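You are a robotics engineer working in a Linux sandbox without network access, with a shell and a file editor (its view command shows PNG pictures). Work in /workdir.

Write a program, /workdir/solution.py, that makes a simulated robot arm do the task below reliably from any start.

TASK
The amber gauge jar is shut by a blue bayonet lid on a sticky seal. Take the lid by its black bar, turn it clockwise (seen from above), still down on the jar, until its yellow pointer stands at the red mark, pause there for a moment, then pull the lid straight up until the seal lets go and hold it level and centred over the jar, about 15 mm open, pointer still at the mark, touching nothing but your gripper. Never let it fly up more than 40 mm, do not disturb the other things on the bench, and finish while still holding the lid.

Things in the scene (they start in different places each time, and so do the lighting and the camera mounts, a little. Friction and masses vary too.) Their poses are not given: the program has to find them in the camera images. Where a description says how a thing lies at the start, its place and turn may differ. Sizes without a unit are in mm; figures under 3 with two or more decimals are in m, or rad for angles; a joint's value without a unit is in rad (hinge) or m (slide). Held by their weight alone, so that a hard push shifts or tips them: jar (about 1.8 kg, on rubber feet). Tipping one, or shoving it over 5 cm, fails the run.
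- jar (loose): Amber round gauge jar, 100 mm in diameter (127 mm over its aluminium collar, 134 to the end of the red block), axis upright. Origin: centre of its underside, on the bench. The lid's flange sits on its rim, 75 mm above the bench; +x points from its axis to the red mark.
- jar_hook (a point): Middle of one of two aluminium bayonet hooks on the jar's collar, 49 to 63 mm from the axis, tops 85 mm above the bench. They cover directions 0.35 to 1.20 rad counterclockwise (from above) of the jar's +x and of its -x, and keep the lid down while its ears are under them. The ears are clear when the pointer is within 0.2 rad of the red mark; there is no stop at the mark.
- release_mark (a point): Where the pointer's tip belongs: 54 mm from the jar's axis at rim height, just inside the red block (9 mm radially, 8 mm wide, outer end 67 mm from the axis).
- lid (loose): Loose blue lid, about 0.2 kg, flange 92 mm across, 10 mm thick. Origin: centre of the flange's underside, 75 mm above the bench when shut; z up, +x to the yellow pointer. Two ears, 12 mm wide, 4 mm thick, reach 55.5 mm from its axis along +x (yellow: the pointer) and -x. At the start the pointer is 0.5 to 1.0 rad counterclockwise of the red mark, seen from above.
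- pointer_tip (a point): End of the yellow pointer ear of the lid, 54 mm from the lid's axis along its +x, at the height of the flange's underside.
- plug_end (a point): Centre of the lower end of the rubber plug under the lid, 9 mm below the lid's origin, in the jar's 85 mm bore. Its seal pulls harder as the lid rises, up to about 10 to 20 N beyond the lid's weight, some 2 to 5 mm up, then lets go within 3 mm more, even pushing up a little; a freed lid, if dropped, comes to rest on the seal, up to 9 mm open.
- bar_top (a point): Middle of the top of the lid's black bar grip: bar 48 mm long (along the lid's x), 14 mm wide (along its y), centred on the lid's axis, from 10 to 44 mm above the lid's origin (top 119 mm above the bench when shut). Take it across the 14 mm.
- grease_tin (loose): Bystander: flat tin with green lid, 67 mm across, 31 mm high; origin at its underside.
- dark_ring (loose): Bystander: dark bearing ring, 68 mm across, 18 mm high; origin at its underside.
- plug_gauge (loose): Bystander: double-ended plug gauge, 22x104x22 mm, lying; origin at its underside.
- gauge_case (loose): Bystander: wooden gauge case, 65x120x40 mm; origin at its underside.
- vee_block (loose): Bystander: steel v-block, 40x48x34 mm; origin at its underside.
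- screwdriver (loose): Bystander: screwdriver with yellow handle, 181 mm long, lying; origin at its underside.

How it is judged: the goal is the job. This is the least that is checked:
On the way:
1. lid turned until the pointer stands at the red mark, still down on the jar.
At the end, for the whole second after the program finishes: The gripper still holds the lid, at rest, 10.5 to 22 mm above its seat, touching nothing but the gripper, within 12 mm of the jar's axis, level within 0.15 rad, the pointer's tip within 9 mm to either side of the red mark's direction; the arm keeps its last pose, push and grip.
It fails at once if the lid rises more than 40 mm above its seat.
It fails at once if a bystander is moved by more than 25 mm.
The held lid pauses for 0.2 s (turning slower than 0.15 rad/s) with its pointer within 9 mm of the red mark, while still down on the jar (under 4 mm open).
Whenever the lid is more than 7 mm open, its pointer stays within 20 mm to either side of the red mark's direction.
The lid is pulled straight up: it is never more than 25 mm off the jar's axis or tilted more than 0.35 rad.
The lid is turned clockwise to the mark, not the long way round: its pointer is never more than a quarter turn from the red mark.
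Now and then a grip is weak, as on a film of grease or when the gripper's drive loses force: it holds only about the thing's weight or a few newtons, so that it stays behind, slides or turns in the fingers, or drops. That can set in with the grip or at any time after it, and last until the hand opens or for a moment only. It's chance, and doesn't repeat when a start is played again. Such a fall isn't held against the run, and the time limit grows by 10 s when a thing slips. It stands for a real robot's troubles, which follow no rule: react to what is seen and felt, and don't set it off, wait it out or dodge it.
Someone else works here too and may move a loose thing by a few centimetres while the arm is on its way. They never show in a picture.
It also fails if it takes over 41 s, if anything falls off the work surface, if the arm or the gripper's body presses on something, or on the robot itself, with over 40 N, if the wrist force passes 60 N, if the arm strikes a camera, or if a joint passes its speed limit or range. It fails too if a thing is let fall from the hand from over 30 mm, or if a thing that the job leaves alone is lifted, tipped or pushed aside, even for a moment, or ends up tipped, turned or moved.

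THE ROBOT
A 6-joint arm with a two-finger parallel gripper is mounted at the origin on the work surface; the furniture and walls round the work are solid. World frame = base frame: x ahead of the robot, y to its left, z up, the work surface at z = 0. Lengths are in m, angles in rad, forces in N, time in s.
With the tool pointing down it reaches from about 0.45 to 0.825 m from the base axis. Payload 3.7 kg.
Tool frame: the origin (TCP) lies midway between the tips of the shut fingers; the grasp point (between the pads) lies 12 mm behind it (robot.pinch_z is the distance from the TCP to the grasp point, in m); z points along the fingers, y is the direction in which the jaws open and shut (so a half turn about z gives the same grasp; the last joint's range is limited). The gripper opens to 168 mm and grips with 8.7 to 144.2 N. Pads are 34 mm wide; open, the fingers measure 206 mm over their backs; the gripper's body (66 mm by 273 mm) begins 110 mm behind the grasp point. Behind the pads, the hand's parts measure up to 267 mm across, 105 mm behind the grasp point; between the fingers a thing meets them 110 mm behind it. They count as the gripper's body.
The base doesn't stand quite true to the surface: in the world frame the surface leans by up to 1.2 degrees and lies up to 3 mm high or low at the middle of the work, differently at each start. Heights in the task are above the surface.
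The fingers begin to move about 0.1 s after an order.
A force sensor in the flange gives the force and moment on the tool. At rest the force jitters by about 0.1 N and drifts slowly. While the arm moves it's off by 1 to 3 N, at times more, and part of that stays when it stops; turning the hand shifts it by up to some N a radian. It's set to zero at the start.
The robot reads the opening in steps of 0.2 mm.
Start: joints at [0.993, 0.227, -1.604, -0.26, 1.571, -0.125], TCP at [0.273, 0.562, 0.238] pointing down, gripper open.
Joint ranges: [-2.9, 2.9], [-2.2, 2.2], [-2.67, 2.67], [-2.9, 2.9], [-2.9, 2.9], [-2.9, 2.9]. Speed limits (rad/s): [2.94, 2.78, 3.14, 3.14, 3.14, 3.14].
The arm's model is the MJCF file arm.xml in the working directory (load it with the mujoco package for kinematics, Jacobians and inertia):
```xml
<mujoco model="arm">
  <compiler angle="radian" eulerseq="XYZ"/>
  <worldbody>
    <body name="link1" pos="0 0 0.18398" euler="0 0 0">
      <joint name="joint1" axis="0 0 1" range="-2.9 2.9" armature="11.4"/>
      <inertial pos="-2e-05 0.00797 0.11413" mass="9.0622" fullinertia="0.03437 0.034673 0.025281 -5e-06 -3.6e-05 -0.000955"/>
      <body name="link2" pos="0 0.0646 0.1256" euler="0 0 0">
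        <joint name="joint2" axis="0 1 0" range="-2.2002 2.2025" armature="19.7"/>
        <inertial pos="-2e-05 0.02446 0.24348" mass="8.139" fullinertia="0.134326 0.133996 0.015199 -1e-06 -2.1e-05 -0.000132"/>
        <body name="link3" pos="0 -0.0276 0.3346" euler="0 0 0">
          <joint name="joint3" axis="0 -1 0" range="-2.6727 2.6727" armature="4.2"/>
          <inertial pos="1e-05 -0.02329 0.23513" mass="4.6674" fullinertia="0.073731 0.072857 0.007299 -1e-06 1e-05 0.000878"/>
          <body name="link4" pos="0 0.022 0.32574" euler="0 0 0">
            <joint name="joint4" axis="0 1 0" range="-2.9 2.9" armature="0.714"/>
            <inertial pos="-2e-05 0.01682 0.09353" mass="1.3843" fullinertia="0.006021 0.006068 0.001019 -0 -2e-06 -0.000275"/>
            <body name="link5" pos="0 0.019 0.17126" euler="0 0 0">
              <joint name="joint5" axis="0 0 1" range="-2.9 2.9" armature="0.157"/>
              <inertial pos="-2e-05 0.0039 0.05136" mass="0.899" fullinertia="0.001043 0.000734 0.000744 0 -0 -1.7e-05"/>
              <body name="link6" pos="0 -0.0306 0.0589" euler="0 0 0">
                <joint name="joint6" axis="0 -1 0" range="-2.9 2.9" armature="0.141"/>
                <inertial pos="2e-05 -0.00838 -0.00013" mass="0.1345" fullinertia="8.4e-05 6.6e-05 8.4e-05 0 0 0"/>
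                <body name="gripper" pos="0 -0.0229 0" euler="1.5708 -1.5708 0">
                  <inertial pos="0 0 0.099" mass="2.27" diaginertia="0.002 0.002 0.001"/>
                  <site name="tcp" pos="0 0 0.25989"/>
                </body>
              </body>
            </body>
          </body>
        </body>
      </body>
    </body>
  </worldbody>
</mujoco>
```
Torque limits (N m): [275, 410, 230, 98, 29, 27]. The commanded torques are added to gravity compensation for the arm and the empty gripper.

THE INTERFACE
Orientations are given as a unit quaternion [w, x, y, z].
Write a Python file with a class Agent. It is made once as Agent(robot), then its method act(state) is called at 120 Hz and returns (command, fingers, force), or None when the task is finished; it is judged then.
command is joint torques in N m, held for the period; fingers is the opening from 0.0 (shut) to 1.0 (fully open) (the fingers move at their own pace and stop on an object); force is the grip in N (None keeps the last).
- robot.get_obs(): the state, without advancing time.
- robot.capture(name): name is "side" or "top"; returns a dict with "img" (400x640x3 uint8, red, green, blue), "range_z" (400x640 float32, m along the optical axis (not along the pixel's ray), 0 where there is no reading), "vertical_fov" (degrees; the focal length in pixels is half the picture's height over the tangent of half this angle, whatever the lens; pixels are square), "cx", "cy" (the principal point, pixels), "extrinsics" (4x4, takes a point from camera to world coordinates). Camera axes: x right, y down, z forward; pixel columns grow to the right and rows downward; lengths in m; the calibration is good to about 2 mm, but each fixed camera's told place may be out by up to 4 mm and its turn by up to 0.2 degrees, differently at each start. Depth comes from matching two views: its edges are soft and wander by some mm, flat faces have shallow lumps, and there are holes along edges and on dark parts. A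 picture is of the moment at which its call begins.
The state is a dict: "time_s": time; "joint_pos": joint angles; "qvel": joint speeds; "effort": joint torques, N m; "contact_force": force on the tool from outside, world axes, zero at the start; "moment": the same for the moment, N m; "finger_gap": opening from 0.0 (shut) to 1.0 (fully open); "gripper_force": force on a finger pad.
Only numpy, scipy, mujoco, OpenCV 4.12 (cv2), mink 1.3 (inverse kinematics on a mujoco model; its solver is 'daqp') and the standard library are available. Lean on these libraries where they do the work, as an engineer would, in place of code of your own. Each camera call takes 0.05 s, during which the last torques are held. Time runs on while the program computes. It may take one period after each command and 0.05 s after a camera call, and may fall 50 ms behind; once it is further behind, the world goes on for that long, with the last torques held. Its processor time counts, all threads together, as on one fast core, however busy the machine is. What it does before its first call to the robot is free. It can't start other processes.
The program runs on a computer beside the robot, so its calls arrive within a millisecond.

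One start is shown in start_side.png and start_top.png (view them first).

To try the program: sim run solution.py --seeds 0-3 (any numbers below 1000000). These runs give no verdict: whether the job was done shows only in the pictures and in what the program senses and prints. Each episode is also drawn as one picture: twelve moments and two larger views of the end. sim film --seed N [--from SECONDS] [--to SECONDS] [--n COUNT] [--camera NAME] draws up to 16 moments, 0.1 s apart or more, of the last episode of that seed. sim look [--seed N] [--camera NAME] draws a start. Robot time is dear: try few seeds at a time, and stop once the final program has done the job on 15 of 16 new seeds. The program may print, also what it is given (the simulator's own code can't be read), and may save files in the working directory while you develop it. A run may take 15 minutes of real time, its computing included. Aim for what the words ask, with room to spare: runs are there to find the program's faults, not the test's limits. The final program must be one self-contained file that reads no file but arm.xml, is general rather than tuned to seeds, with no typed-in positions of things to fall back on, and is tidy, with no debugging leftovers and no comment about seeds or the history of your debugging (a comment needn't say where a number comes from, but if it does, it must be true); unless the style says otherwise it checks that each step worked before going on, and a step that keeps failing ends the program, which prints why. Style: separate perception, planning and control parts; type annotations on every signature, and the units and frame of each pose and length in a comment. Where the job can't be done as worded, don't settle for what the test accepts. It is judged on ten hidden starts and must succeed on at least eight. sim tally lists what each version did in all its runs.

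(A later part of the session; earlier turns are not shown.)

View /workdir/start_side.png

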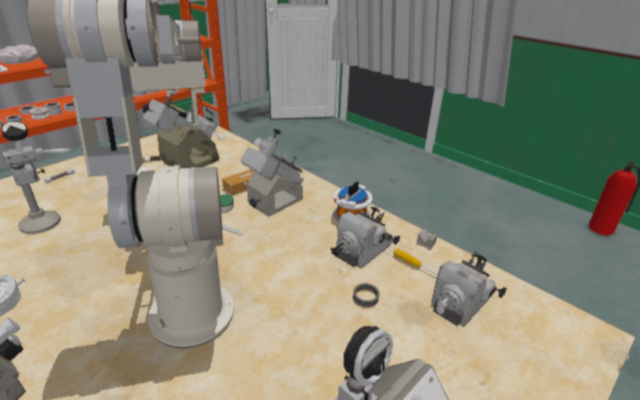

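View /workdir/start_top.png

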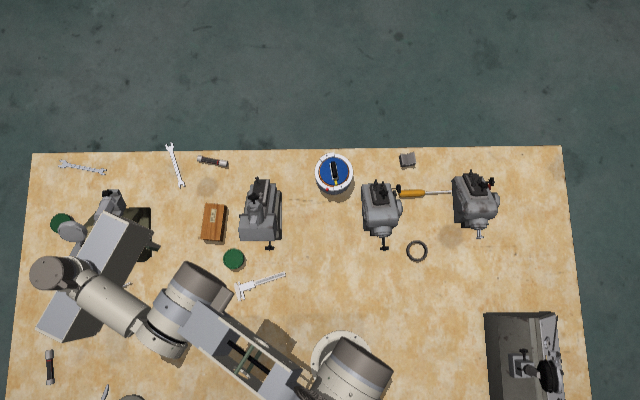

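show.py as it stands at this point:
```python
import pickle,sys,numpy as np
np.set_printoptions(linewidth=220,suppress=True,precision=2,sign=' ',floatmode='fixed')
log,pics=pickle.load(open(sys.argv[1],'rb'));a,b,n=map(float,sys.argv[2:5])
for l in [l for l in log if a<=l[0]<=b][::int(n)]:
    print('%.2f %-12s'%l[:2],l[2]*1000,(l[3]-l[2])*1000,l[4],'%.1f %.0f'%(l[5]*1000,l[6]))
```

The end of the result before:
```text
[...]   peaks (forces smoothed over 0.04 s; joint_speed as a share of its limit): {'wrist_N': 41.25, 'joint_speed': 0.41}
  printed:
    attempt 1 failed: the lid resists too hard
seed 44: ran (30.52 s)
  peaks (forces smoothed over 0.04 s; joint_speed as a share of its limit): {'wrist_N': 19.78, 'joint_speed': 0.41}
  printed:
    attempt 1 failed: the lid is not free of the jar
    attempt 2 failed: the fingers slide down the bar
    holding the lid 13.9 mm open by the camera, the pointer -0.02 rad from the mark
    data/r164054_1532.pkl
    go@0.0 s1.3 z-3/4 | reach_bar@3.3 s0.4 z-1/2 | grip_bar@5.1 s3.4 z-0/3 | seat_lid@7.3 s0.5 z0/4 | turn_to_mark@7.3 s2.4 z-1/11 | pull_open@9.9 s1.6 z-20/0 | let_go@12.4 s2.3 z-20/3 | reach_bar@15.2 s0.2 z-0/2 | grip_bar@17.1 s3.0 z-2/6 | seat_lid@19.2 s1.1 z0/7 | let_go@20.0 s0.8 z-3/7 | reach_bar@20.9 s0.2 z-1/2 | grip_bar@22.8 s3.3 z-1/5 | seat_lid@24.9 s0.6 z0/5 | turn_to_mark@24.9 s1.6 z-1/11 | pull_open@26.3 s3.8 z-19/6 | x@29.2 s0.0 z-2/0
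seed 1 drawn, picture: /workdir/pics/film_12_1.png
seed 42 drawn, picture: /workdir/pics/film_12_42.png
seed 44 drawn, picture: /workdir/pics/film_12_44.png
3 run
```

```bash
cd /workdir; python show.py data/r163719_1530.pkl 11.7 15.9 8; echo; python show.py data/r163719_1530.pkl 22.3 25.3 8; echo; python show.py data/r164054_1532.pkl 10 15 10;  python show.py data/r164054_1532.pkl 19 20.2 8; python show.py data/r164054_1532.pkl 26.5 28.5 8
```

View /workdir/pics/film_12_42.png

```text
11.70 pull_open    [ 611.11   98.92   95.20] [ 0.01  0.15  0.14] [-3.22 -1.25  1.19  0.07  0.03 -0.00] 13.7 70
11.77 pull_open    [ 611.09   98.91   95.20] [ 0.03  0.15  0.15] [-2.73 -1.57 -1.59 -0.07 -0.06  0.00] 13.7 70
11.83 pull_open    [ 611.03   98.95   95.20] [ 0.09  0.12  0.19] [-3.15 -1.94 -3.24 -0.05 -0.01 -0.00] 13.7 70
11.90 pull_open    [ 611.05   99.00   95.34] [ 0.08  0.06  0.14] [-3.03 -1.88 -3.40 -0.04 -0.02 -0.00] 13.7 70
11.97 pull_open    [ 611.02   99.01   95.49] [ 0.10  0.05  0.16] [-2.94 -2.18 -3.54 -0.05 -0.05 -0.00] 13.7 70
12.03 pull_open    [ 610.95   99.03   95.65] [ 0.19  0.03  0.23] [-2.52 -2.37 -3.89 -0.06 -0.13 -0.01] 13.7 70
12.10 pull_open    [ 610.91   99.05   95.85] [ 0.29 -0.01  0.33] [-2.62 -2.39 -4.49 -0.09 -0.21 -0.01] 13.7 70
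12.17 pull_open    [ 611.06   99.04   96.31] [ 0.23 -0.06  0.26] [-2.73 -2.37 -5.34 -0.16 -0.21  0.01] 13.7 70
12.23 pull_open    [ 611.14   99.02   96.79] [ 0.26 -0.14  0.25] [-2.99 -2.00 -6.75 -0.23 -0.26  0.02] 13.7 70
12.30 pull_open    [ 611.21   98.94   97.24] [ 0.34 -0.17  0.35] [-3.04 -1.74 -9.59 -0.15 -0.31  0.02] 13.7 70
12.37 pull_open    [ 611.22   98.87   97.66] [ 0.52 -0.13  0.54] [ -2.86  -1.72 -14.63   0.02  -0.43   0.01] 13.7 70
12.43 pull_open    [ 611.27   98.79   98.16] [ 0.68 -0.06  0.73] [ -3.62  -1.97 -18.87  -0.01  -0.30   0.02] 13.7 70
12.50 pull_open    [ 611.31   98.74   98.90] [ 0.68 -0.03  0.73] [ -4.61  -1.37 -20.03   0.02   0.05   0.01] 13.7 70
12.57 pull_open    [ 611.63   98.68   99.98] [ 0.38  0.03  0.45] [ -4.10  -1.54 -19.91  -0.03  -0.02   0.01] 13.7 70
12.63 pull_open    [ 611.83   98.70  100.97] [ 0.19  0.00  0.29] [ -4.15  -0.81 -19.87   0.02  -0.05   0.02] 13.7 70
12.70 pull_open    [ 611.92   98.70  101.89] [ 0.12 -0.00  0.22] [ -4.40  -0.88 -19.80   0.01  -0.04   0.02] 13.7 70
12.77 pull_open    [ 611.98   98.67  102.82] [ 0.07  0.01  0.16] [ -4.97  -1.48 -20.01  -0.02  -0.01   0.01] 13.7 70
12.83 pull_open    [ 612.01   98.67  103.70] [ 0.05  0.01  0.15] [ -4.29  -1.44 -20.71  -0.02   0.00   0.01] 13.7 70
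12.90 pull_open    [ 612.04   98.64  104.56] [ 0.04  0.03  0.14] [ -3.68  -1.20 -20.89   0.01  -0.00   0.01] 13.7 70
12.97 pull_open    [ 612.06   98.65  105.42] [ 0.02  0.01  0.12] [ -3.80  -1.35 -20.45  -0.02  -0.02   0.01] 13.7 70
13.03 pull_open    [ 612.09   98.64  106.21] [ 0.01  0.02  0.12] [ -4.00  -2.07 -20.28  -0.00  -0.00  -0.00] 13.7 70
13.10 pull_open    [ 612.11   98.63  107.00] [-0.00  0.02  0.08] [ -4.05  -1.44 -20.39  -0.01  -0.00   0.01] 13.7 70
13.17 pull_open    [ 612.12   98.63  107.69] [ 0.00  0.02  0.07] [ -4.43  -1.72 -20.38  -0.02   0.01   0.00] 13.7 70
13.23 pull_open    [ 612.14   98.62  108.34] [-0.01  0.02  0.05] [ -4.41  -1.66 -20.09  -0.00   0.00   0.01] 13.7 70
13.30 pull_open    [ 612.14   98.63  108.88] [-0.01  0.01  0.06] [ -4.00  -1.06 -20.30  -0.01  -0.01   0.01] 13.7 70
13.37 pull_open    [ 612.14   98.61  109.33] [ 0.01  0.02  0.07] [ -3.68  -1.33 -20.21  -0.02   0.01   0.01] 13.7 70
13.43 pull_open    [ 612.16   98.61  109.74] [-0.01  0.01  0.05] [ -3.79  -1.49 -20.25  -0.01  -0.02   0.00] 13.7 70
13.50 pull_open    [ 612.15   98.61  110.06] [ 0.01  0.01  0.04] [ -3.84  -1.27 -19.95  -0.00  -0.02   0.01] 13.7 70
13.57 pull_open    [ 612.13   98.61  110.27] [ 0.03  0.01  0.06] [ -3.71  -1.23 -20.20  -0.01   0.01   0.01] 13.7 70
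13.63 pull_open    [ 612.16   98.61  110.48] [ 0.00  0.00  0.01] [ -3.80  -1.50 -20.42  -0.01  -0.00   0.01] 13.7 70
13.70 pull_open    [ 612.14   98.61  110.56] [ 0.02  0.01  0.02] [ -3.75  -1.30 -20.59  -0.00  -0.01   0.01] 13.7 70
13.77 pull_open    [ 612.16   98.61  110.63] [ 0.00  0.00  0.00] [ -3.85  -1.20 -20.66  -0.01   0.01   0.01] 13.7 70
13.83 pull_open    [ 612.17   98.59  110.65] [-0.01  0.02 -0.01] [ -3.63  -1.19 -20.93  -0.01   0.00   0.01] 13.7 70
13.90 pull_open    [ 612.18   98.61  110.66] [-0.01  0.00 -0.02] [ -3.61  -1.03 -20.98  -0.01  -0.01   0.01] 13.7 70
13.97 pull_open    [ 612.16   98.60  110.66] [ 0.00  0.02 -0.02] [ -3.94  -1.11 -21.15  -0.01   0.01   0.01] 13.7 70
14.03 pull_open    [ 612.18   98.60  110.69] [-0.02  0.02 -0.04] [ -3.56  -1.05 -21.07  -0.01  -0.00   0.01] 13.7 70
14.10 pull_open    [ 612.17   98.59  110.67] [-0.01  0.03 -0.03] [ -3.86  -0.93 -20.80   0.00  -0.01   0.01] 13.7 70
14.17 pull_open    [ 612.17   98.59  110.67] [-0.00  0.03 -0.02] [ -3.75  -1.12 -20.87  -0.01   0.00   0.01] 13.7 70
14.28 let_go       [ 612.05   98.48  110.27] [ 0.12  0.13 -0.09] [ -4.14  -1.26 -21.16  -0.06  -0.07   0.02] 13.7 70
14.35 let_go       [ 612.24   98.50  110.05] [-0.10  0.11 -0.41] [ -4.87  -1.37 -20.54   0.01   0.07   0.01] 13.7 70
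14.42 let_go       [ 612.37   98.52  109.55] [-0.23  0.09 -0.44] [ -4.52  -1.37 -20.47  -0.01  -0.09   0.01] 13.7 70
14.48 let_go       [ 612.25   98.53  108.85] [-0.13  0.08 -0.27] [ -4.75  -1.25 -21.04  -0.03  -0.02   0.01] 13.7 70
14.55 let_go       [ 612.15   98.54  108.18] [-0.04  0.07 -0.14] [ -4.51  -1.05 -20.85   0.01   0.02   0.01] 13.7 70
14.62 let_go       [ 612.14   98.58  107.66] [-0.04  0.03 -0.15] [ -4.09  -0.88 -20.56   0.01  -0.00   0.01] 13.7 70
14.68 let_go       [ 612.09   98.60  107.06] [ 0.01  0.01 -0.09] [ -4.03  -1.16 -20.28  -0.02   0.00   0.01] 13.7 70
14.75 let_go       [ 612.09   98.62  106.52] [-0.00 -0.02 -0.07] [ -3.83  -1.48 -20.03   0.00  -0.02   0.01] 13.7 70
14.82 let_go       [ 612.10   98.62  105.99] [-0.02 -0.01 -0.08] [ -3.91  -1.61 -20.22  -0.01  -0.02   0.01] 13.7 70
14.88 let_go       [ 612.07   98.62  105.44] [-0.00 -0.02 -0.06] [ -4.05  -1.08 -20.07  -0.01  -0.01   0.02] 13.7 70
14.95 let_go       [ 612.04   98.63  104.93] [ 0.02 -0.02 -0.08] [ -4.69  -1.00 -20.02  -0.00  -0.01   0.02] 13.7 70
15.02 let_go       [ 612.07   98.63  104.41] [-0.02 -0.03 -0.10] [ -4.17  -1.98 -19.98  -0.01  -0.02  -0.00] 13.7 70
15.08 let_go       [ 612.03   98.63  103.84] [ 0.02 -0.02 -0.06] [ -4.04  -1.82 -19.87  -0.01  -0.04   0.00] 13.7 70
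15.15 let_go       [ 612.01   98.62  103.29] [ 0.02 -0.02 -0.04] [ -4.55  -2.43 -19.73  -0.01   0.00  -0.01] 13.7 70
15.22 let_go       [ 612.05   98.64  102.81] [-0.03 -0.03 -0.10] [ -4.17  -2.02 -19.89  -0.01  -0.05  -0.00] 13.7 70
15.28 let_go       [ 611.99   98.65  102.22] [ 0.03 -0.05 -0.04] [ -4.43  -1.47 -20.66  -0.01   0.02   0.01] 13.7 70
15.35 let_go       [ 612.02   98.64  101.72] [-0.01 -0.04 -0.07] [ -4.05  -1.70 -20.52  -0.01   0.01   0.00] 13.7 70
15.42 let_go       [ 611.99   98.63  101.18] [ 0.00 -0.03 -0.07] [ -3.87  -1.79 -20.17  -0.01  -0.00   0.00] 13.7 70
15.48 let_go       [ 612.00   98.63  100.67] [-0.01 -0.03 -0.09] [ -3.85  -2.05 -19.79  -0.01  -0.01  -0.00] 13.7 70
15.55 let_go       [ 611.97   98.64  100.11] [ 0.01 -0.04 -0.07] [ -4.04  -1.73 -20.38  -0.01  -0.00   0.00] 13.7 70
15.62 let_go       [ 611.97   98.64   99.59] [-0.00 -0.04 -0.08] [ -4.47  -1.99 -20.60  -0.02   0.02  -0.00] 13.7 70
15.68 let_go       [ 612.00   98.62   99.07] [-0.04 -0.03 -0.09] [ -4.38  -1.69 -20.22  -0.01  -0.03   0.00] 13.7 70
15.75 let_go       [ 611.99   98.68   98.58] [-0.06 -0.07 -0.13] [ -5.52  -0.67 -18.02   0.17   0.25  -0.00] 13.7 70
15.82 let_go       [ 611.92   98.82   98.18] [-0.23 -0.06 -0.26] [ -6.39   0.08 -14.70   0.31   0.60  -0.01] 13.7 70
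15.88 let_go       [ 611.79   98.91   97.88] [-0.48 -0.04 -0.49] [-6.76 -0.97 -9.12  0.06  0.60  0.01] 13.7 70

22.34 pull_open    [ 610.19   98.21   96.52] [-0.03 -0.02  0.03] [ 0.01  0.12 -0.16 -0.03  0.05  0.01] 13.7 70
22.41 pull_open    [ 610.19   98.20   96.51] [-0.02 -0.02  0.04] [-0.02  0.13 -1.55 -0.03 -0.03  0.01] 13.7 70
22.48 pull_open    [ 610.21   98.21   96.56] [-0.05 -0.02  0.02] [ 0.24  0.16 -2.11 -0.03 -0.05  0.01] 13.7 70
22.54 pull_open    [ 610.18   98.22   96.62] [-0.01 -0.03  0.05] [ 0.08  0.23 -2.12 -0.03 -0.05  0.01] 13.7 70
22.61 pull_open    [ 610.23   98.21   96.77] [-0.06 -0.02  0.03] [-0.00  0.55 -2.03 -0.01 -0.05  0.01] 13.7 70
22.68 pull_open    [ 610.33   98.22   97.04] [-0.16 -0.03 -0.04] [-0.01  0.43 -2.23 -0.01 -0.04  0.01] 13.7 70
22.74 pull_open    [ 610.26   98.21   97.23] [-0.08 -0.02  0.05] [ 0.41  0.30 -2.95 -0.02 -0.10  0.00] 13.7 70
22.81 pull_open    [ 610.06   98.21   97.35] [ 0.21 -0.01  0.29] [ 1.12  0.62 -3.45  0.02 -0.29 -0.01] 13.7 70
22.88 pull_open    [ 610.11   98.19   97.73] [ 0.31  0.01  0.36] [ 1.40  0.69 -4.40  0.01 -0.35 -0.01] 13.7 70
22.94 pull_open    [ 610.28   98.20   98.23] [ 0.30 -0.00  0.37] [ 1.29  0.90 -6.28 -0.05 -0.30  0.00] 13.7 70
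23.01 pull_open    [ 610.36   98.19   98.76] [ 0.40 -0.03  0.45] [ 0.69  0.52 -9.40 -0.09 -0.37 -0.01] 13.7 70
23.07 pull_open    [ 610.46   98.17   99.32] [ 0.51 -0.05  0.55] [  0.57   1.23 -13.86  -0.10  -0.45  -0.01] 13.7 70
23.14 pull_open    [ 610.50   98.11   99.94] [ 0.63 -0.03  0.66] [  0.12   0.67 -17.88  -0.05  -0.22  -0.01] 13.7 70
23.21 pull_open    [ 610.57   98.09  100.76] [ 0.59 -0.01  0.62] [ -0.06   0.68 -19.52  -0.01   0.03   0.03] 13.7 70
23.27 pull_open    [ 610.77   98.08  101.92] [ 0.21 -0.00  0.29] [ -1.78   0.22 -14.89   0.01   0.62   0.00] 13.7 70
23.34 pull_open    [ 611.29   98.08  103.65] [-0.68 -0.02 -0.58] [-1.73  0.07 -3.77 -0.02  0.33  0.00] 13.7 70
23.41 pull_open    [ 611.56   98.04  104.65] [-0.90  0.01 -0.71] [ 0.98  0.02 -1.51  0.00 -0.28  0.00] 13.7 70
23.48 pull_open    [ 611.19   98.04  105.12] [-0.45  0.02 -0.29] [ 0.58  0.50 -2.59  0.00 -0.10  0.00] 13.7 70
23.54 pull_open    [ 610.94   98.03  105.77] [-0.18  0.02 -0.07] [ 0.09  0.65 -3.16 -0.00  0.02  0.01] 13.7 70
23.61 pull_open    [ 610.87   98.01  106.53] [-0.10  0.05  0.01] [ 0.10  0.67 -3.16 -0.00  0.01  0.01] 13.7 70
23.68 pull_open    [ 610.82   98.02  107.28] [-0.04  0.05  0.07] [ 0.04  0.12 -3.14 -0.00  0.02  0.00] 13.7 70
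23.74 pull_open    [ 610.78   98.01  107.99] [ 0.02  0.05  0.14] [ 0.10  0.16 -3.54 -0.00  0.02  0.00] 13.7 70
23.81 pull_open    [ 610.82   98.02  108.75] [-0.00  0.04  0.09] [ 0.38 -0.03 -3.21 -0.01  0.01 -0.00] 13.7 70
23.88 pull_open    [ 610.85   98.03  109.46] [-0.02  0.03  0.04] [ 0.37 -0.12 -2.97 -0.00  0.01 -0.01] 13.7 70
23.94 pull_open    [ 610.84   98.02  110.01] [-0.01  0.05  0.07] [ 0.52  0.17 -3.65 -0.01  0.02 -0.00] 13.7 70
24.01 pull_open    [ 610.84   98.02  110.51] [ 0.00  0.05  0.08] [ 0.16  0.77 -3.29  0.00  0.02  0.01] 13.7 70
24.07 pull_open    [ 610.86   98.03  110.97] [-0.01  0.04  0.03] [-0.11  0.14 -3.75 -0.00  0.02  0.00] 13.7 70
24.14 pull_open    [ 610.88   98.03  111.34] [-0.02  0.04  0.01] [-0.17  0.08 -3.44 -0.00  0.01  0.00] 13.7 70
24.21 pull_open    [ 610.88   98.01  111.60] [-0.01  0.06  0.01] [-0.34  0.25 -2.91 -0.00  0.02  0.00] 13.7 70
24.27 pull_open    [ 610.89   98.02  111.79] [-0.02  0.05  0.01] [-0.38  0.28 -2.78 -0.00  0.01  0.00] 13.7 70
24.34 pull_open    [ 610.86   98.02  111.89] [ 0.01  0.05  0.03] [-0.34  0.30 -2.93  0.00  0.02  0.00] 13.7 70
24.41 pull_open    [ 610.87   98.01  111.96] [ 0.00  0.07  0.02] [-0.36  0.43 -3.29 -0.00  0.02  0.01] 13.7 70
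24.48 pull_open    [ 610.85   98.02  111.97] [ 0.02  0.06  0.03] [-0.52  0.31 -3.13  0.00  0.02  0.01] 13.7 70
24.54 pull_open    [ 610.85   98.00  111.99] [ 0.02  0.07  0.01] [-0.31  0.45 -3.33 -0.01  0.02  0.01] 13.7 70
24.61 pull_open    [ 610.89   98.03  112.04] [-0.02  0.04 -0.04] [-0.11  0.37 -3.18 -0.00  0.01  0.01] 13.7 70
24.68 pull_open    [ 610.90   98.02  112.05] [-0.03  0.05 -0.04] [-0.13  0.43 -3.30 -0.00  0.01  0.01] 13.7 70
24.74 pull_open    [ 610.90   98.02  112.05] [-0.03  0.05 -0.04] [-0.02  0.55 -3.07 -0.00  0.02  0.01] 13.7 70
24.81 pull_open    [ 610.91   98.03  112.05] [-0.04  0.05 -0.05] [-0.05  0.57 -3.08 -0.00  0.01  0.01] 13.7 70
24.93 pull_open    [ 610.90   98.02  112.04] [-0.03  0.05 -0.04] [-0.33  0.60 -3.19  0.00  0.01  0.00] 13.7 70
24.99 pull_open    [ 610.90   98.01  112.04] [-0.03  0.06 -0.04] [-0.20  0.65 -3.26 -0.00  0.01  0.00] 13.7 70
25.06 pull_open    [ 610.90   98.05  112.05] [-0.03  0.03 -0.05] [-0.19  0.50 -3.19  0.00  0.02  0.01] 13.7 70
25.12 pull_open    [ 610.90   98.01  112.04] [-0.03  0.06 -0.03] [-0.16  0.40 -3.18 -0.00  0.01  0.01] 13.7 70
25.19 pull_open    [ 610.90   98.03  112.05] [-0.03  0.04 -0.04] [-0.03  0.36 -3.13 -0.00  0.01  0.01] 13.7 70

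10.00 pull_open    [ 483.74   88.97  103.39] [ 0.05  0.01  0.03] [ 1.01 -2.14 -0.47 -0.06  0.10 -0.00] 13.7 70
10.08 pull_open    [ 483.75   88.98  103.43] [ 0.04 -0.00  0.07] [ 1.10 -2.09 -1.77 -0.01  0.02  0.00] 13.7 70
10.17 pull_open    [ 483.85   88.99  103.67] [-0.06 -0.01 -0.00] [ 1.41 -2.27 -2.29 -0.00  0.01 -0.00] 13.7 70
10.25 pull_open    [ 483.86   88.99  103.96] [-0.08 -0.01 -0.00] [ 0.95 -2.18 -2.71 -0.01  0.00  0.01] 13.7 70
10.33 pull_open    [ 483.56   88.98  104.09] [ 0.21  0.01  0.26] [ 1.22 -1.62 -2.91  0.02 -0.06  0.00] 13.7 70
10.42 pull_open    [ 483.53   88.97  104.58] [ 0.26  0.03  0.30] [ 1.69 -1.42 -4.13  0.06 -0.17 -0.01] 13.7 70
10.50 pull_open    [ 483.55   88.98  105.16] [ 0.33  0.07  0.38] [ 1.64 -1.43 -7.10  0.10 -0.24  0.00] 13.7 70
10.58 pull_open    [ 483.55   89.03  105.78] [ 0.48  0.08  0.53] [  1.78  -1.41 -12.04   0.07  -0.35   0.00] 13.7 70
10.67 pull_open    [ 483.54   89.10  106.49] [ 0.68  0.06  0.70] [  2.43  -1.97 -18.96   0.06  -0.23  -0.02] 13.7 70
10.75 pull_open    [ 483.64   89.15  107.55] [ 0.57  0.03  0.60] [  1.68  -2.64 -19.79  -0.02   0.08  -0.02] 13.7 70
10.83 pull_open    [ 483.96   89.19  108.89] [ 0.23  0.00  0.30] [  2.12  -2.60 -19.67  -0.01  -0.07  -0.00] 13.7 70
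10.92 pull_open    [ 484.05   89.22  110.03] [ 0.13 -0.00  0.23] [  2.18  -2.21 -19.55   0.01  -0.02  -0.02] 13.7 70
11.00 pull_open    [ 484.08   89.24  111.17] [ 0.08 -0.01  0.19] [  2.05  -2.26 -19.31   0.01   0.01  -0.01] 13.7 70
11.08 pull_open    [ 484.12   89.27  112.33] [ 0.01 -0.02  0.11] [  1.50  -2.38 -18.96   0.00  -0.03  -0.00] 13.7 70
11.17 pull_open    [ 484.07   89.28  113.36] [ 0.04 -0.01  0.15] [  0.98  -2.66 -19.75  -0.00   0.01   0.01] 13.7 70
11.25 pull_open    [ 484.09   89.30  114.41] [ 0.01 -0.01  0.11] [  1.15  -2.79 -19.81  -0.01  -0.03   0.01] 13.7 70
11.33 pull_open    [ 484.10   89.31  115.37] [-0.01 -0.01  0.08] [  0.64  -2.76 -19.82  -0.01  -0.01   0.02] 13.7 70
11.42 pull_open    [ 484.03   89.33  116.17] [ 0.04 -0.01  0.11] [  0.86  -2.21 -19.34   0.01   0.02   0.02] 13.7 70
11.50 pull_open    [ 484.05   89.34  116.93] [ 0.00 -0.02  0.08] [  1.28  -2.22 -19.12   0.01   0.00   0.00] 13.7 70
11.58 pull_open    [ 484.04   89.34  117.56] [ 0.00  0.00  0.05] [  1.43  -2.22 -19.43   0.00   0.02  -0.00] 13.7 70
11.67 pull_open    [ 484.02   89.36  118.03] [ 0.01 -0.01  0.06] [  1.44  -2.42 -20.14  -0.01  -0.01  -0.00] 13.7 70
11.75 pull_open    [ 484.02   89.36  118.40] [ 0.01 -0.01  0.04] [  1.41  -2.08 -19.87   0.00  -0.01   0.00] 13.7 70
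11.83 pull_open    [ 484.02   89.36  118.66] [ 0.00 -0.00  0.02] [  1.86  -2.48 -19.63  -0.01  -0.02  -0.00] 13.7 70
11.92 pull_open    [ 484.04   89.36  118.83] [-0.02 -0.00 -0.02] [  1.85  -2.41 -19.50  -0.00   0.01  -0.00] 13.7 70
12.00 pull_open    [ 484.01   89.36  118.85] [ 0.02 -0.01  0.01] [  1.68  -2.70 -19.50  -0.01  -0.01  -0.00] 13.7 70
12.08 pull_open    [ 484.02   89.36  118.88] [-0.00 -0.00 -0.01] [  1.55  -2.65 -19.60   0.00  -0.01  -0.00] 13.7 70
12.17 pull_open    [ 484.03   89.35  118.88] [-0.01  0.00 -0.01] [  1.77  -2.87 -19.54  -0.00  -0.01   0.00] 13.7 70
12.25 pull_open    [ 484.01   89.36  118.87] [ 0.01 -0.00 -0.00] [  1.60  -2.67 -19.61  -0.01  -0.01  -0.00] 13.7 70
12.33 pull_open    [ 484.02   89.37  118.88] [ 0.00 -0.01 -0.01] [  1.66  -2.73 -19.63  -0.00  -0.00   0.00] 13.7 70
12.47 let_go       [ 484.05   89.39  118.81] [-0.02 -0.03 -0.14] [  1.66  -2.65 -18.27  -0.02   0.01  -0.00] 13.7 70
12.55 let_go       [ 484.12   89.39  118.37] [-0.10 -0.04 -0.37] [  1.66  -2.83 -19.75  -0.00   0.13  -0.02] 13.7 70
12.63 let_go       [ 484.27   89.38  117.73] [-0.23 -0.05 -0.39] [  2.11  -2.83 -18.67  -0.02  -0.12   0.00] 13.7 70
12.72 let_go       [ 484.12   89.38  116.86] [-0.06 -0.06 -0.19] [  1.81  -2.56 -18.91   0.04   0.02  -0.01] 13.7 70
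12.80 let_go       [ 484.09   89.38  116.14] [-0.02 -0.07 -0.14] [  2.06  -2.61 -18.58   0.03   0.02  -0.01] 13.7 70
12.88 let_go       [ 484.04   89.38  115.41] [ 0.03 -0.08 -0.07] [  1.91  -2.94 -17.86   0.02   0.02  -0.00] 13.7 70
12.97 let_go       [ 484.07   89.36  114.74] [ 0.01 -0.08 -0.07] [  1.67  -2.53 -18.45   0.03   0.01   0.00] 13.7 70
13.05 let_go       [ 484.08   89.34  114.07] [ 0.01 -0.07 -0.07] [  1.58  -2.40 -19.10   0.02   0.01   0.00] 13.7 70
13.13 let_go       [ 484.10   89.30  113.42] [-0.01 -0.04 -0.09] [  1.70  -2.44 -18.95   0.02   0.02  -0.00] 13.7 70
13.22 let_go       [ 484.10   89.26  112.73] [ 0.01 -0.01 -0.06] [  1.70  -2.40 -18.99   0.00  -0.00  -0.01] 13.7 70
13.30 let_go       [ 484.14   89.24  112.10] [-0.02 -0.00 -0.09] [  1.42  -2.33 -18.76   0.02   0.02  -0.00] 13.7 70
13.38 let_go       [ 484.14   89.23  111.40] [-0.01 -0.00 -0.07] [  1.77  -2.79 -18.79   0.03   0.00   0.00] 13.7 70
13.47 let_go       [ 484.13   89.21  110.74] [ 0.00  0.00 -0.07] [  1.48  -2.54 -18.38   0.02  -0.00   0.00] 13.7 70
13.55 let_go       [ 484.16   89.19  110.08] [-0.01  0.02 -0.08] [  1.37  -2.46 -18.34   0.02   0.01  -0.00] 13.7 70
13.63 let_go       [ 484.12   89.18  109.37] [ 0.03  0.01 -0.04] [  2.08  -2.52 -19.08   0.01   0.02  -0.01] 13.7 70
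13.72 let_go       [ 484.14   89.20  108.72] [ 0.02 -0.02 -0.05] [  1.74  -3.00 -18.52   0.02  -0.00  -0.00] 13.7 70
13.80 let_go       [ 484.18   89.18  108.08] [-0.01 -0.01 -0.08] [  1.39  -2.98 -18.83   0.02  -0.01   0.02] 13.7 70
13.88 let_go       [ 484.16   89.18  107.38] [ 0.02 -0.02 -0.04] [  1.04  -2.81 -18.37   0.03   0.01   0.02] 13.7 70
13.97 let_go       [ 484.23   89.03  106.89] [-0.17  0.03 -0.22] [ -0.14  -3.24 -14.02  -0.22   0.34   0.02] 13.7 70
14.05 let_go       [ 484.22   88.82  106.43] [-0.43  0.07 -0.43] [-1.03 -2.86 -8.74 -0.11  0.53 -0.01] 13.7 70
14.13 let_go       [ 484.20   88.79  106.04] [-0.74  0.05 -0.71] [ 0.02 -2.28 -2.42 -0.01  0.40 -0.04] 13.7 70
14.22 let_go       [ 484.06   88.80  105.30] [-0.66  0.04 -0.64] [ 1.88 -2.36 -1.23  0.09 -0.14 -0.02] 13.7 70
14.30 let_go       [ 483.91   88.78  104.39] [-0.37  0.08 -0.39] [ 1.99 -2.18 -1.24  0.07 -0.26 -0.00] 13.7 70
14.38 let_go       [ 483.74   88.78  103.51] [-0.14  0.08 -0.12] [ 1.72 -2.38 -1.26  0.01 -0.11  0.00] 13.7 70
14.47 let_go       [ 483.71   88.79  103.48] [-0.11  0.07 -0.08] [ 1.62 -2.69 -0.91  0.01 -0.10  0.01] 13.9 10
14.55 let_go       [ 483.71   88.80  103.48] [-0.11  0.07 -0.08] [ 1.04 -2.60  0.98  0.01  0.02  0.01] 19.3 0
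14.63 let_go       [ 483.70   88.81  103.46] [-0.10  0.05 -0.07] [ 1.07 -2.28  1.22  0.03  0.02  0.00] 31.0 0
14.72 let_go       [ 483.71   88.84  103.48] [-0.11  0.03 -0.08] [ 1.38 -2.12  1.14  0.02  0.01  0.00] 43.7 0
14.80 let_go       [ 483.45   88.85  104.04] [ 0.13  0.04  0.57] [ 1.53 -2.37 -0.82  0.02 -0.00 -0.00] 53.5 0
14.88 let_go       [ 483.32   88.89  110.79] [ 0.16  0.12  1.19] [ 1.19 -2.33 -2.02 -0.01  0.00 -0.01] 55.5 0
14.97 let_go       [ 483.33   89.13  123.84] [-0.03  0.11  1.54] [ 1.56 -2.66 -1.12 -0.01 -0.01 -0.00] 56.0 0
19.00 grip_bar     [ 486.50   89.35  104.77] [-0.03  0.06 -0.14] [ 0.23  0.25  2.41  0.04  0.13 -0.03] 13.7 70
19.07 grip_bar     [ 486.50   89.35  104.77] [-0.08  0.06 -0.14] [-0.34  0.07  3.22 -0.00  0.22 -0.03] 13.7 70
19.13 grip_bar     [ 486.47   89.34  104.72] [-0.13  0.06 -0.08] [-0.26  0.08  4.74 -0.04  0.20 -0.03] 13.7 70
19.20 grip_bar     [ 486.48   89.35  104.74] [-0.16  0.05 -0.04] [ 0.18  0.11  5.87 -0.04  0.08 -0.03] 13.7 70
19.27 seat_lid     [ 486.48   89.35  104.58] [-0.16  0.04 -0.12] [ 0.71  0.37  6.30  0.00 -0.08 -0.02] 13.7 70
19.33 seat_lid     [ 486.50   89.35  104.23] [-0.18  0.03 -0.31] [ 0.39  0.21  6.75 -0.02 -0.04 -0.02] 13.7 70
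19.40 seat_lid     [ 486.49   89.34  103.70] [-0.16  0.03 -0.31] [ 0.95  0.43  6.94 -0.08 -0.11 -0.03] 13.7 70
19.47 seat_lid     [ 486.47   89.34  103.07] [-0.07 -0.04 -0.21] [ 0.66 -0.09  6.55 -0.21 -0.18 -0.02] 13.7 70
19.53 seat_lid     [ 486.48   89.33  102.47] [-0.01 -0.11 -0.14] [ 0.23 -0.79  6.99 -0.13 -0.13 -0.00] 13.7 70
19.60 seat_lid     [ 486.46   89.28  101.88] [ 0.02 -0.06 -0.09] [-0.33  0.21  6.70  0.15 -0.01  0.01] 13.7 70
19.67 seat_lid     [ 486.45   89.25  101.32] [ 0.03 -0.01 -0.06] [-0.31  0.34  6.71  0.19  0.03  0.02] 13.7 70
19.73 seat_lid     [ 486.43   89.24  100.76] [ 0.04  0.05 -0.04] [-0.17  0.85  6.82  0.18  0.04  0.01] 13.7 70
19.80 seat_lid     [ 486.45   89.24  100.24] [ 0.03  0.09 -0.05] [-0.17  1.00  7.08  0.14  0.03  0.01] 13.7 70
19.87 seat_lid     [ 486.48   89.24   99.72] [-0.01  0.10 -0.06] [ 0.04  0.81  6.42  0.12  0.00  0.01] 13.7 70
19.93 seat_lid     [ 486.50   89.25   99.23] [-0.03  0.09 -0.10] [ 0.63  0.70  7.02  0.12  0.03 -0.00] 13.7 70
20.00 seat_lid     [ 486.50   89.24   98.67] [-0.02  0.10 -0.08] [ 0.15 -0.02  7.08  0.09 -0.00  0.02] 13.7 70
20.07 let_go       [ 486.44   89.27   98.28] [ 0.04  0.07  0.05] [ 0.43 -0.08  3.23  0.07 -0.09  0.01] 13.9 10
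20.13 let_go       [ 486.38   89.29   98.21] [ 0.10  0.05  0.11] [ 0.95 -0.14  3.93  0.09 -0.19  0.01] 13.9 10
20.20 let_go       [ 486.29   89.28   98.12] [ 0.20  0.06  0.21] [-0.03 -0.10  0.95  0.02 -0.01  0.00] 18.2 0
26.50 pull_open    [ 486.30   89.49  104.92] [-0.05  0.00 -0.07] [ 1.19 -0.42  5.02  0.01 -0.18 -0.00] 13.7 70
26.57 pull_open    [ 486.30   89.51  104.92] [ 0.07 -0.00  0.06] [ 1.61 -0.36  5.15  0.01 -0.32 -0.00] 13.7 70
26.63 pull_open    [ 486.26   89.49  104.93] [ 0.24  0.01  0.26] [ 1.80 -0.63  3.27  0.00 -0.27 -0.01] 13.7 70
26.70 pull_open    [ 486.17   89.51  104.96] [ 0.41  0.01  0.52] [ 1.58 -0.61 -0.07  0.05 -0.18 -0.01] 13.7 70
26.77 pull_open    [ 486.11   89.55  105.28] [ 0.48 -0.02  0.57] [ 0.98 -0.33 -2.05  0.08 -0.03 -0.01] 13.7 70
26.83 pull_open    [ 486.23   89.58  105.85] [ 0.37 -0.03  0.45] [ 0.78 -0.06 -2.91  0.14  0.05 -0.02] 13.7 70
26.90 pull_open    [ 486.25   89.64  106.45] [ 0.31 -0.02  0.38] [ 0.51  0.35 -4.42  0.20  0.12 -0.01] 13.7 70
26.97 pull_open    [ 486.16   89.72  106.99] [ 0.37 -0.02  0.44] [ 1.02  0.74 -7.70  0.19  0.05 -0.01] 13.7 70
27.03 pull_open    [ 486.06   89.81  107.57] [ 0.48 -0.05  0.54] [  1.67   0.24 -12.64   0.14  -0.11   0.03] 13.7 70
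27.10 pull_open    [ 485.94   89.85  108.18] [ 0.64 -0.04  0.67] [  1.59  -0.04 -18.10   0.09  -0.10   0.01] 13.7 70
27.17 pull_open    [ 485.98   89.90  109.02] [ 0.59 -0.08  0.63] [  1.18  -0.32 -19.08   0.11   0.07  -0.03] 13.7 70
27.23 pull_open    [ 486.25   89.84  110.15] [ 0.21 -0.03  0.33] [ -0.71  -0.97 -14.27  -0.14   0.55  -0.02] 13.7 70
27.30 pull_open    [ 486.52   89.86  111.70] [-0.49 -0.13 -0.35] [-1.70  0.28 -4.40 -0.07  0.62 -0.02] 13.7 70
27.37 pull_open    [ 486.89   89.87  112.93] [-0.91 -0.13 -0.69] [ 1.44  0.20 -0.32  0.01 -0.21 -0.02] 13.7 70
27.43 pull_open    [ 486.61   89.86  113.49] [-0.54 -0.11 -0.36] [ 1.79 -0.18 -1.71 -0.01 -0.15 -0.03] 13.7 70
27.50 pull_open    [ 486.26   89.84  114.07] [-0.18 -0.07 -0.07] [ 1.12  0.13 -2.36  0.00  0.01 -0.03] 13.7 70
27.57 pull_open    [ 486.15   89.86  114.83] [-0.07 -0.07  0.04] [ 0.74 -0.25 -2.23  0.00  0.00 -0.02] 13.7 70
27.63 pull_open    [ 486.15   89.85  115.66] [-0.07 -0.05  0.04] [ 0.69 -0.24 -2.28  0.00  0.00 -0.01] 13.7 70
27.70 pull_open    [ 486.13   89.84  116.42] [-0.05 -0.02  0.06] [ 0.50  0.34 -2.17  0.01 -0.00 -0.01] 13.7 70
27.77 pull_open    [ 486.11   89.82  117.13] [-0.03  0.00  0.08] [ 0.15  0.47 -1.64  0.03  0.01 -0.00] 13.7 70
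27.83 pull_open    [ 486.07   89.82  117.77] [ 0.01  0.02  0.10] [ 0.46  0.24 -1.78  0.02 -0.00 -0.01] 13.7 70
27.90 pull_open    [ 486.11   89.83  118.41] [-0.02  0.02  0.05] [ 0.56  0.57 -1.92  0.02  0.01 -0.02] 13.7 70
27.97 pull_open    [ 486.10   89.84  118.92] [-0.01  0.02  0.05] [ 0.62  0.72 -2.23  0.00  0.00 -0.02] 13.7 70
28.03 pull_open    [ 486.10   89.86  119.36] [-0.01  0.00  0.05] [ 0.69  0.61 -2.27  0.01 -0.01 -0.02] 13.7 70
28.10 pull_open    [ 486.10   89.86  119.72] [-0.01  0.01  0.03] [ 0.68  0.74 -2.16  0.01  0.01 -0.03] 13.7 70
28.17 pull_open    [ 486.09   89.87  119.97] [ 0.00  0.01  0.04] [ 0.56  0.38 -2.00  0.01  0.00 -0.02] 13.7 70
28.23 pull_open    [ 486.08   89.87  120.17] [ 0.01  0.01  0.03] [ 0.27  0.12 -1.75  0.02  0.01 -0.01] 13.7 70
28.30 pull_open    [ 486.09   89.88  120.30] [ 0.00  0.00  0.02] [ 0.39 -0.00 -1.71  0.02  0.01 -0.01] 13.7 70
28.37 pull_open    [ 486.08   89.90  120.38] [ 0.01 -0.01  0.01] [ 0.41  0.08 -1.98  0.02  0.01 -0.01] 13.7 70
28.43 pull_open    [ 486.12   89.89  120.44] [-0.03 -0.00 -0.03] [ 0.46  0.42 -1.55  0.01 -0.01 -0.02] 13.7 70
28.50 pull_open    [ 486.09   89.89  120.43] [-0.00 -0.01 -0.02] [ 0.36  0.17 -2.08  0.01  0.01 -0.01] 13.7 70
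```

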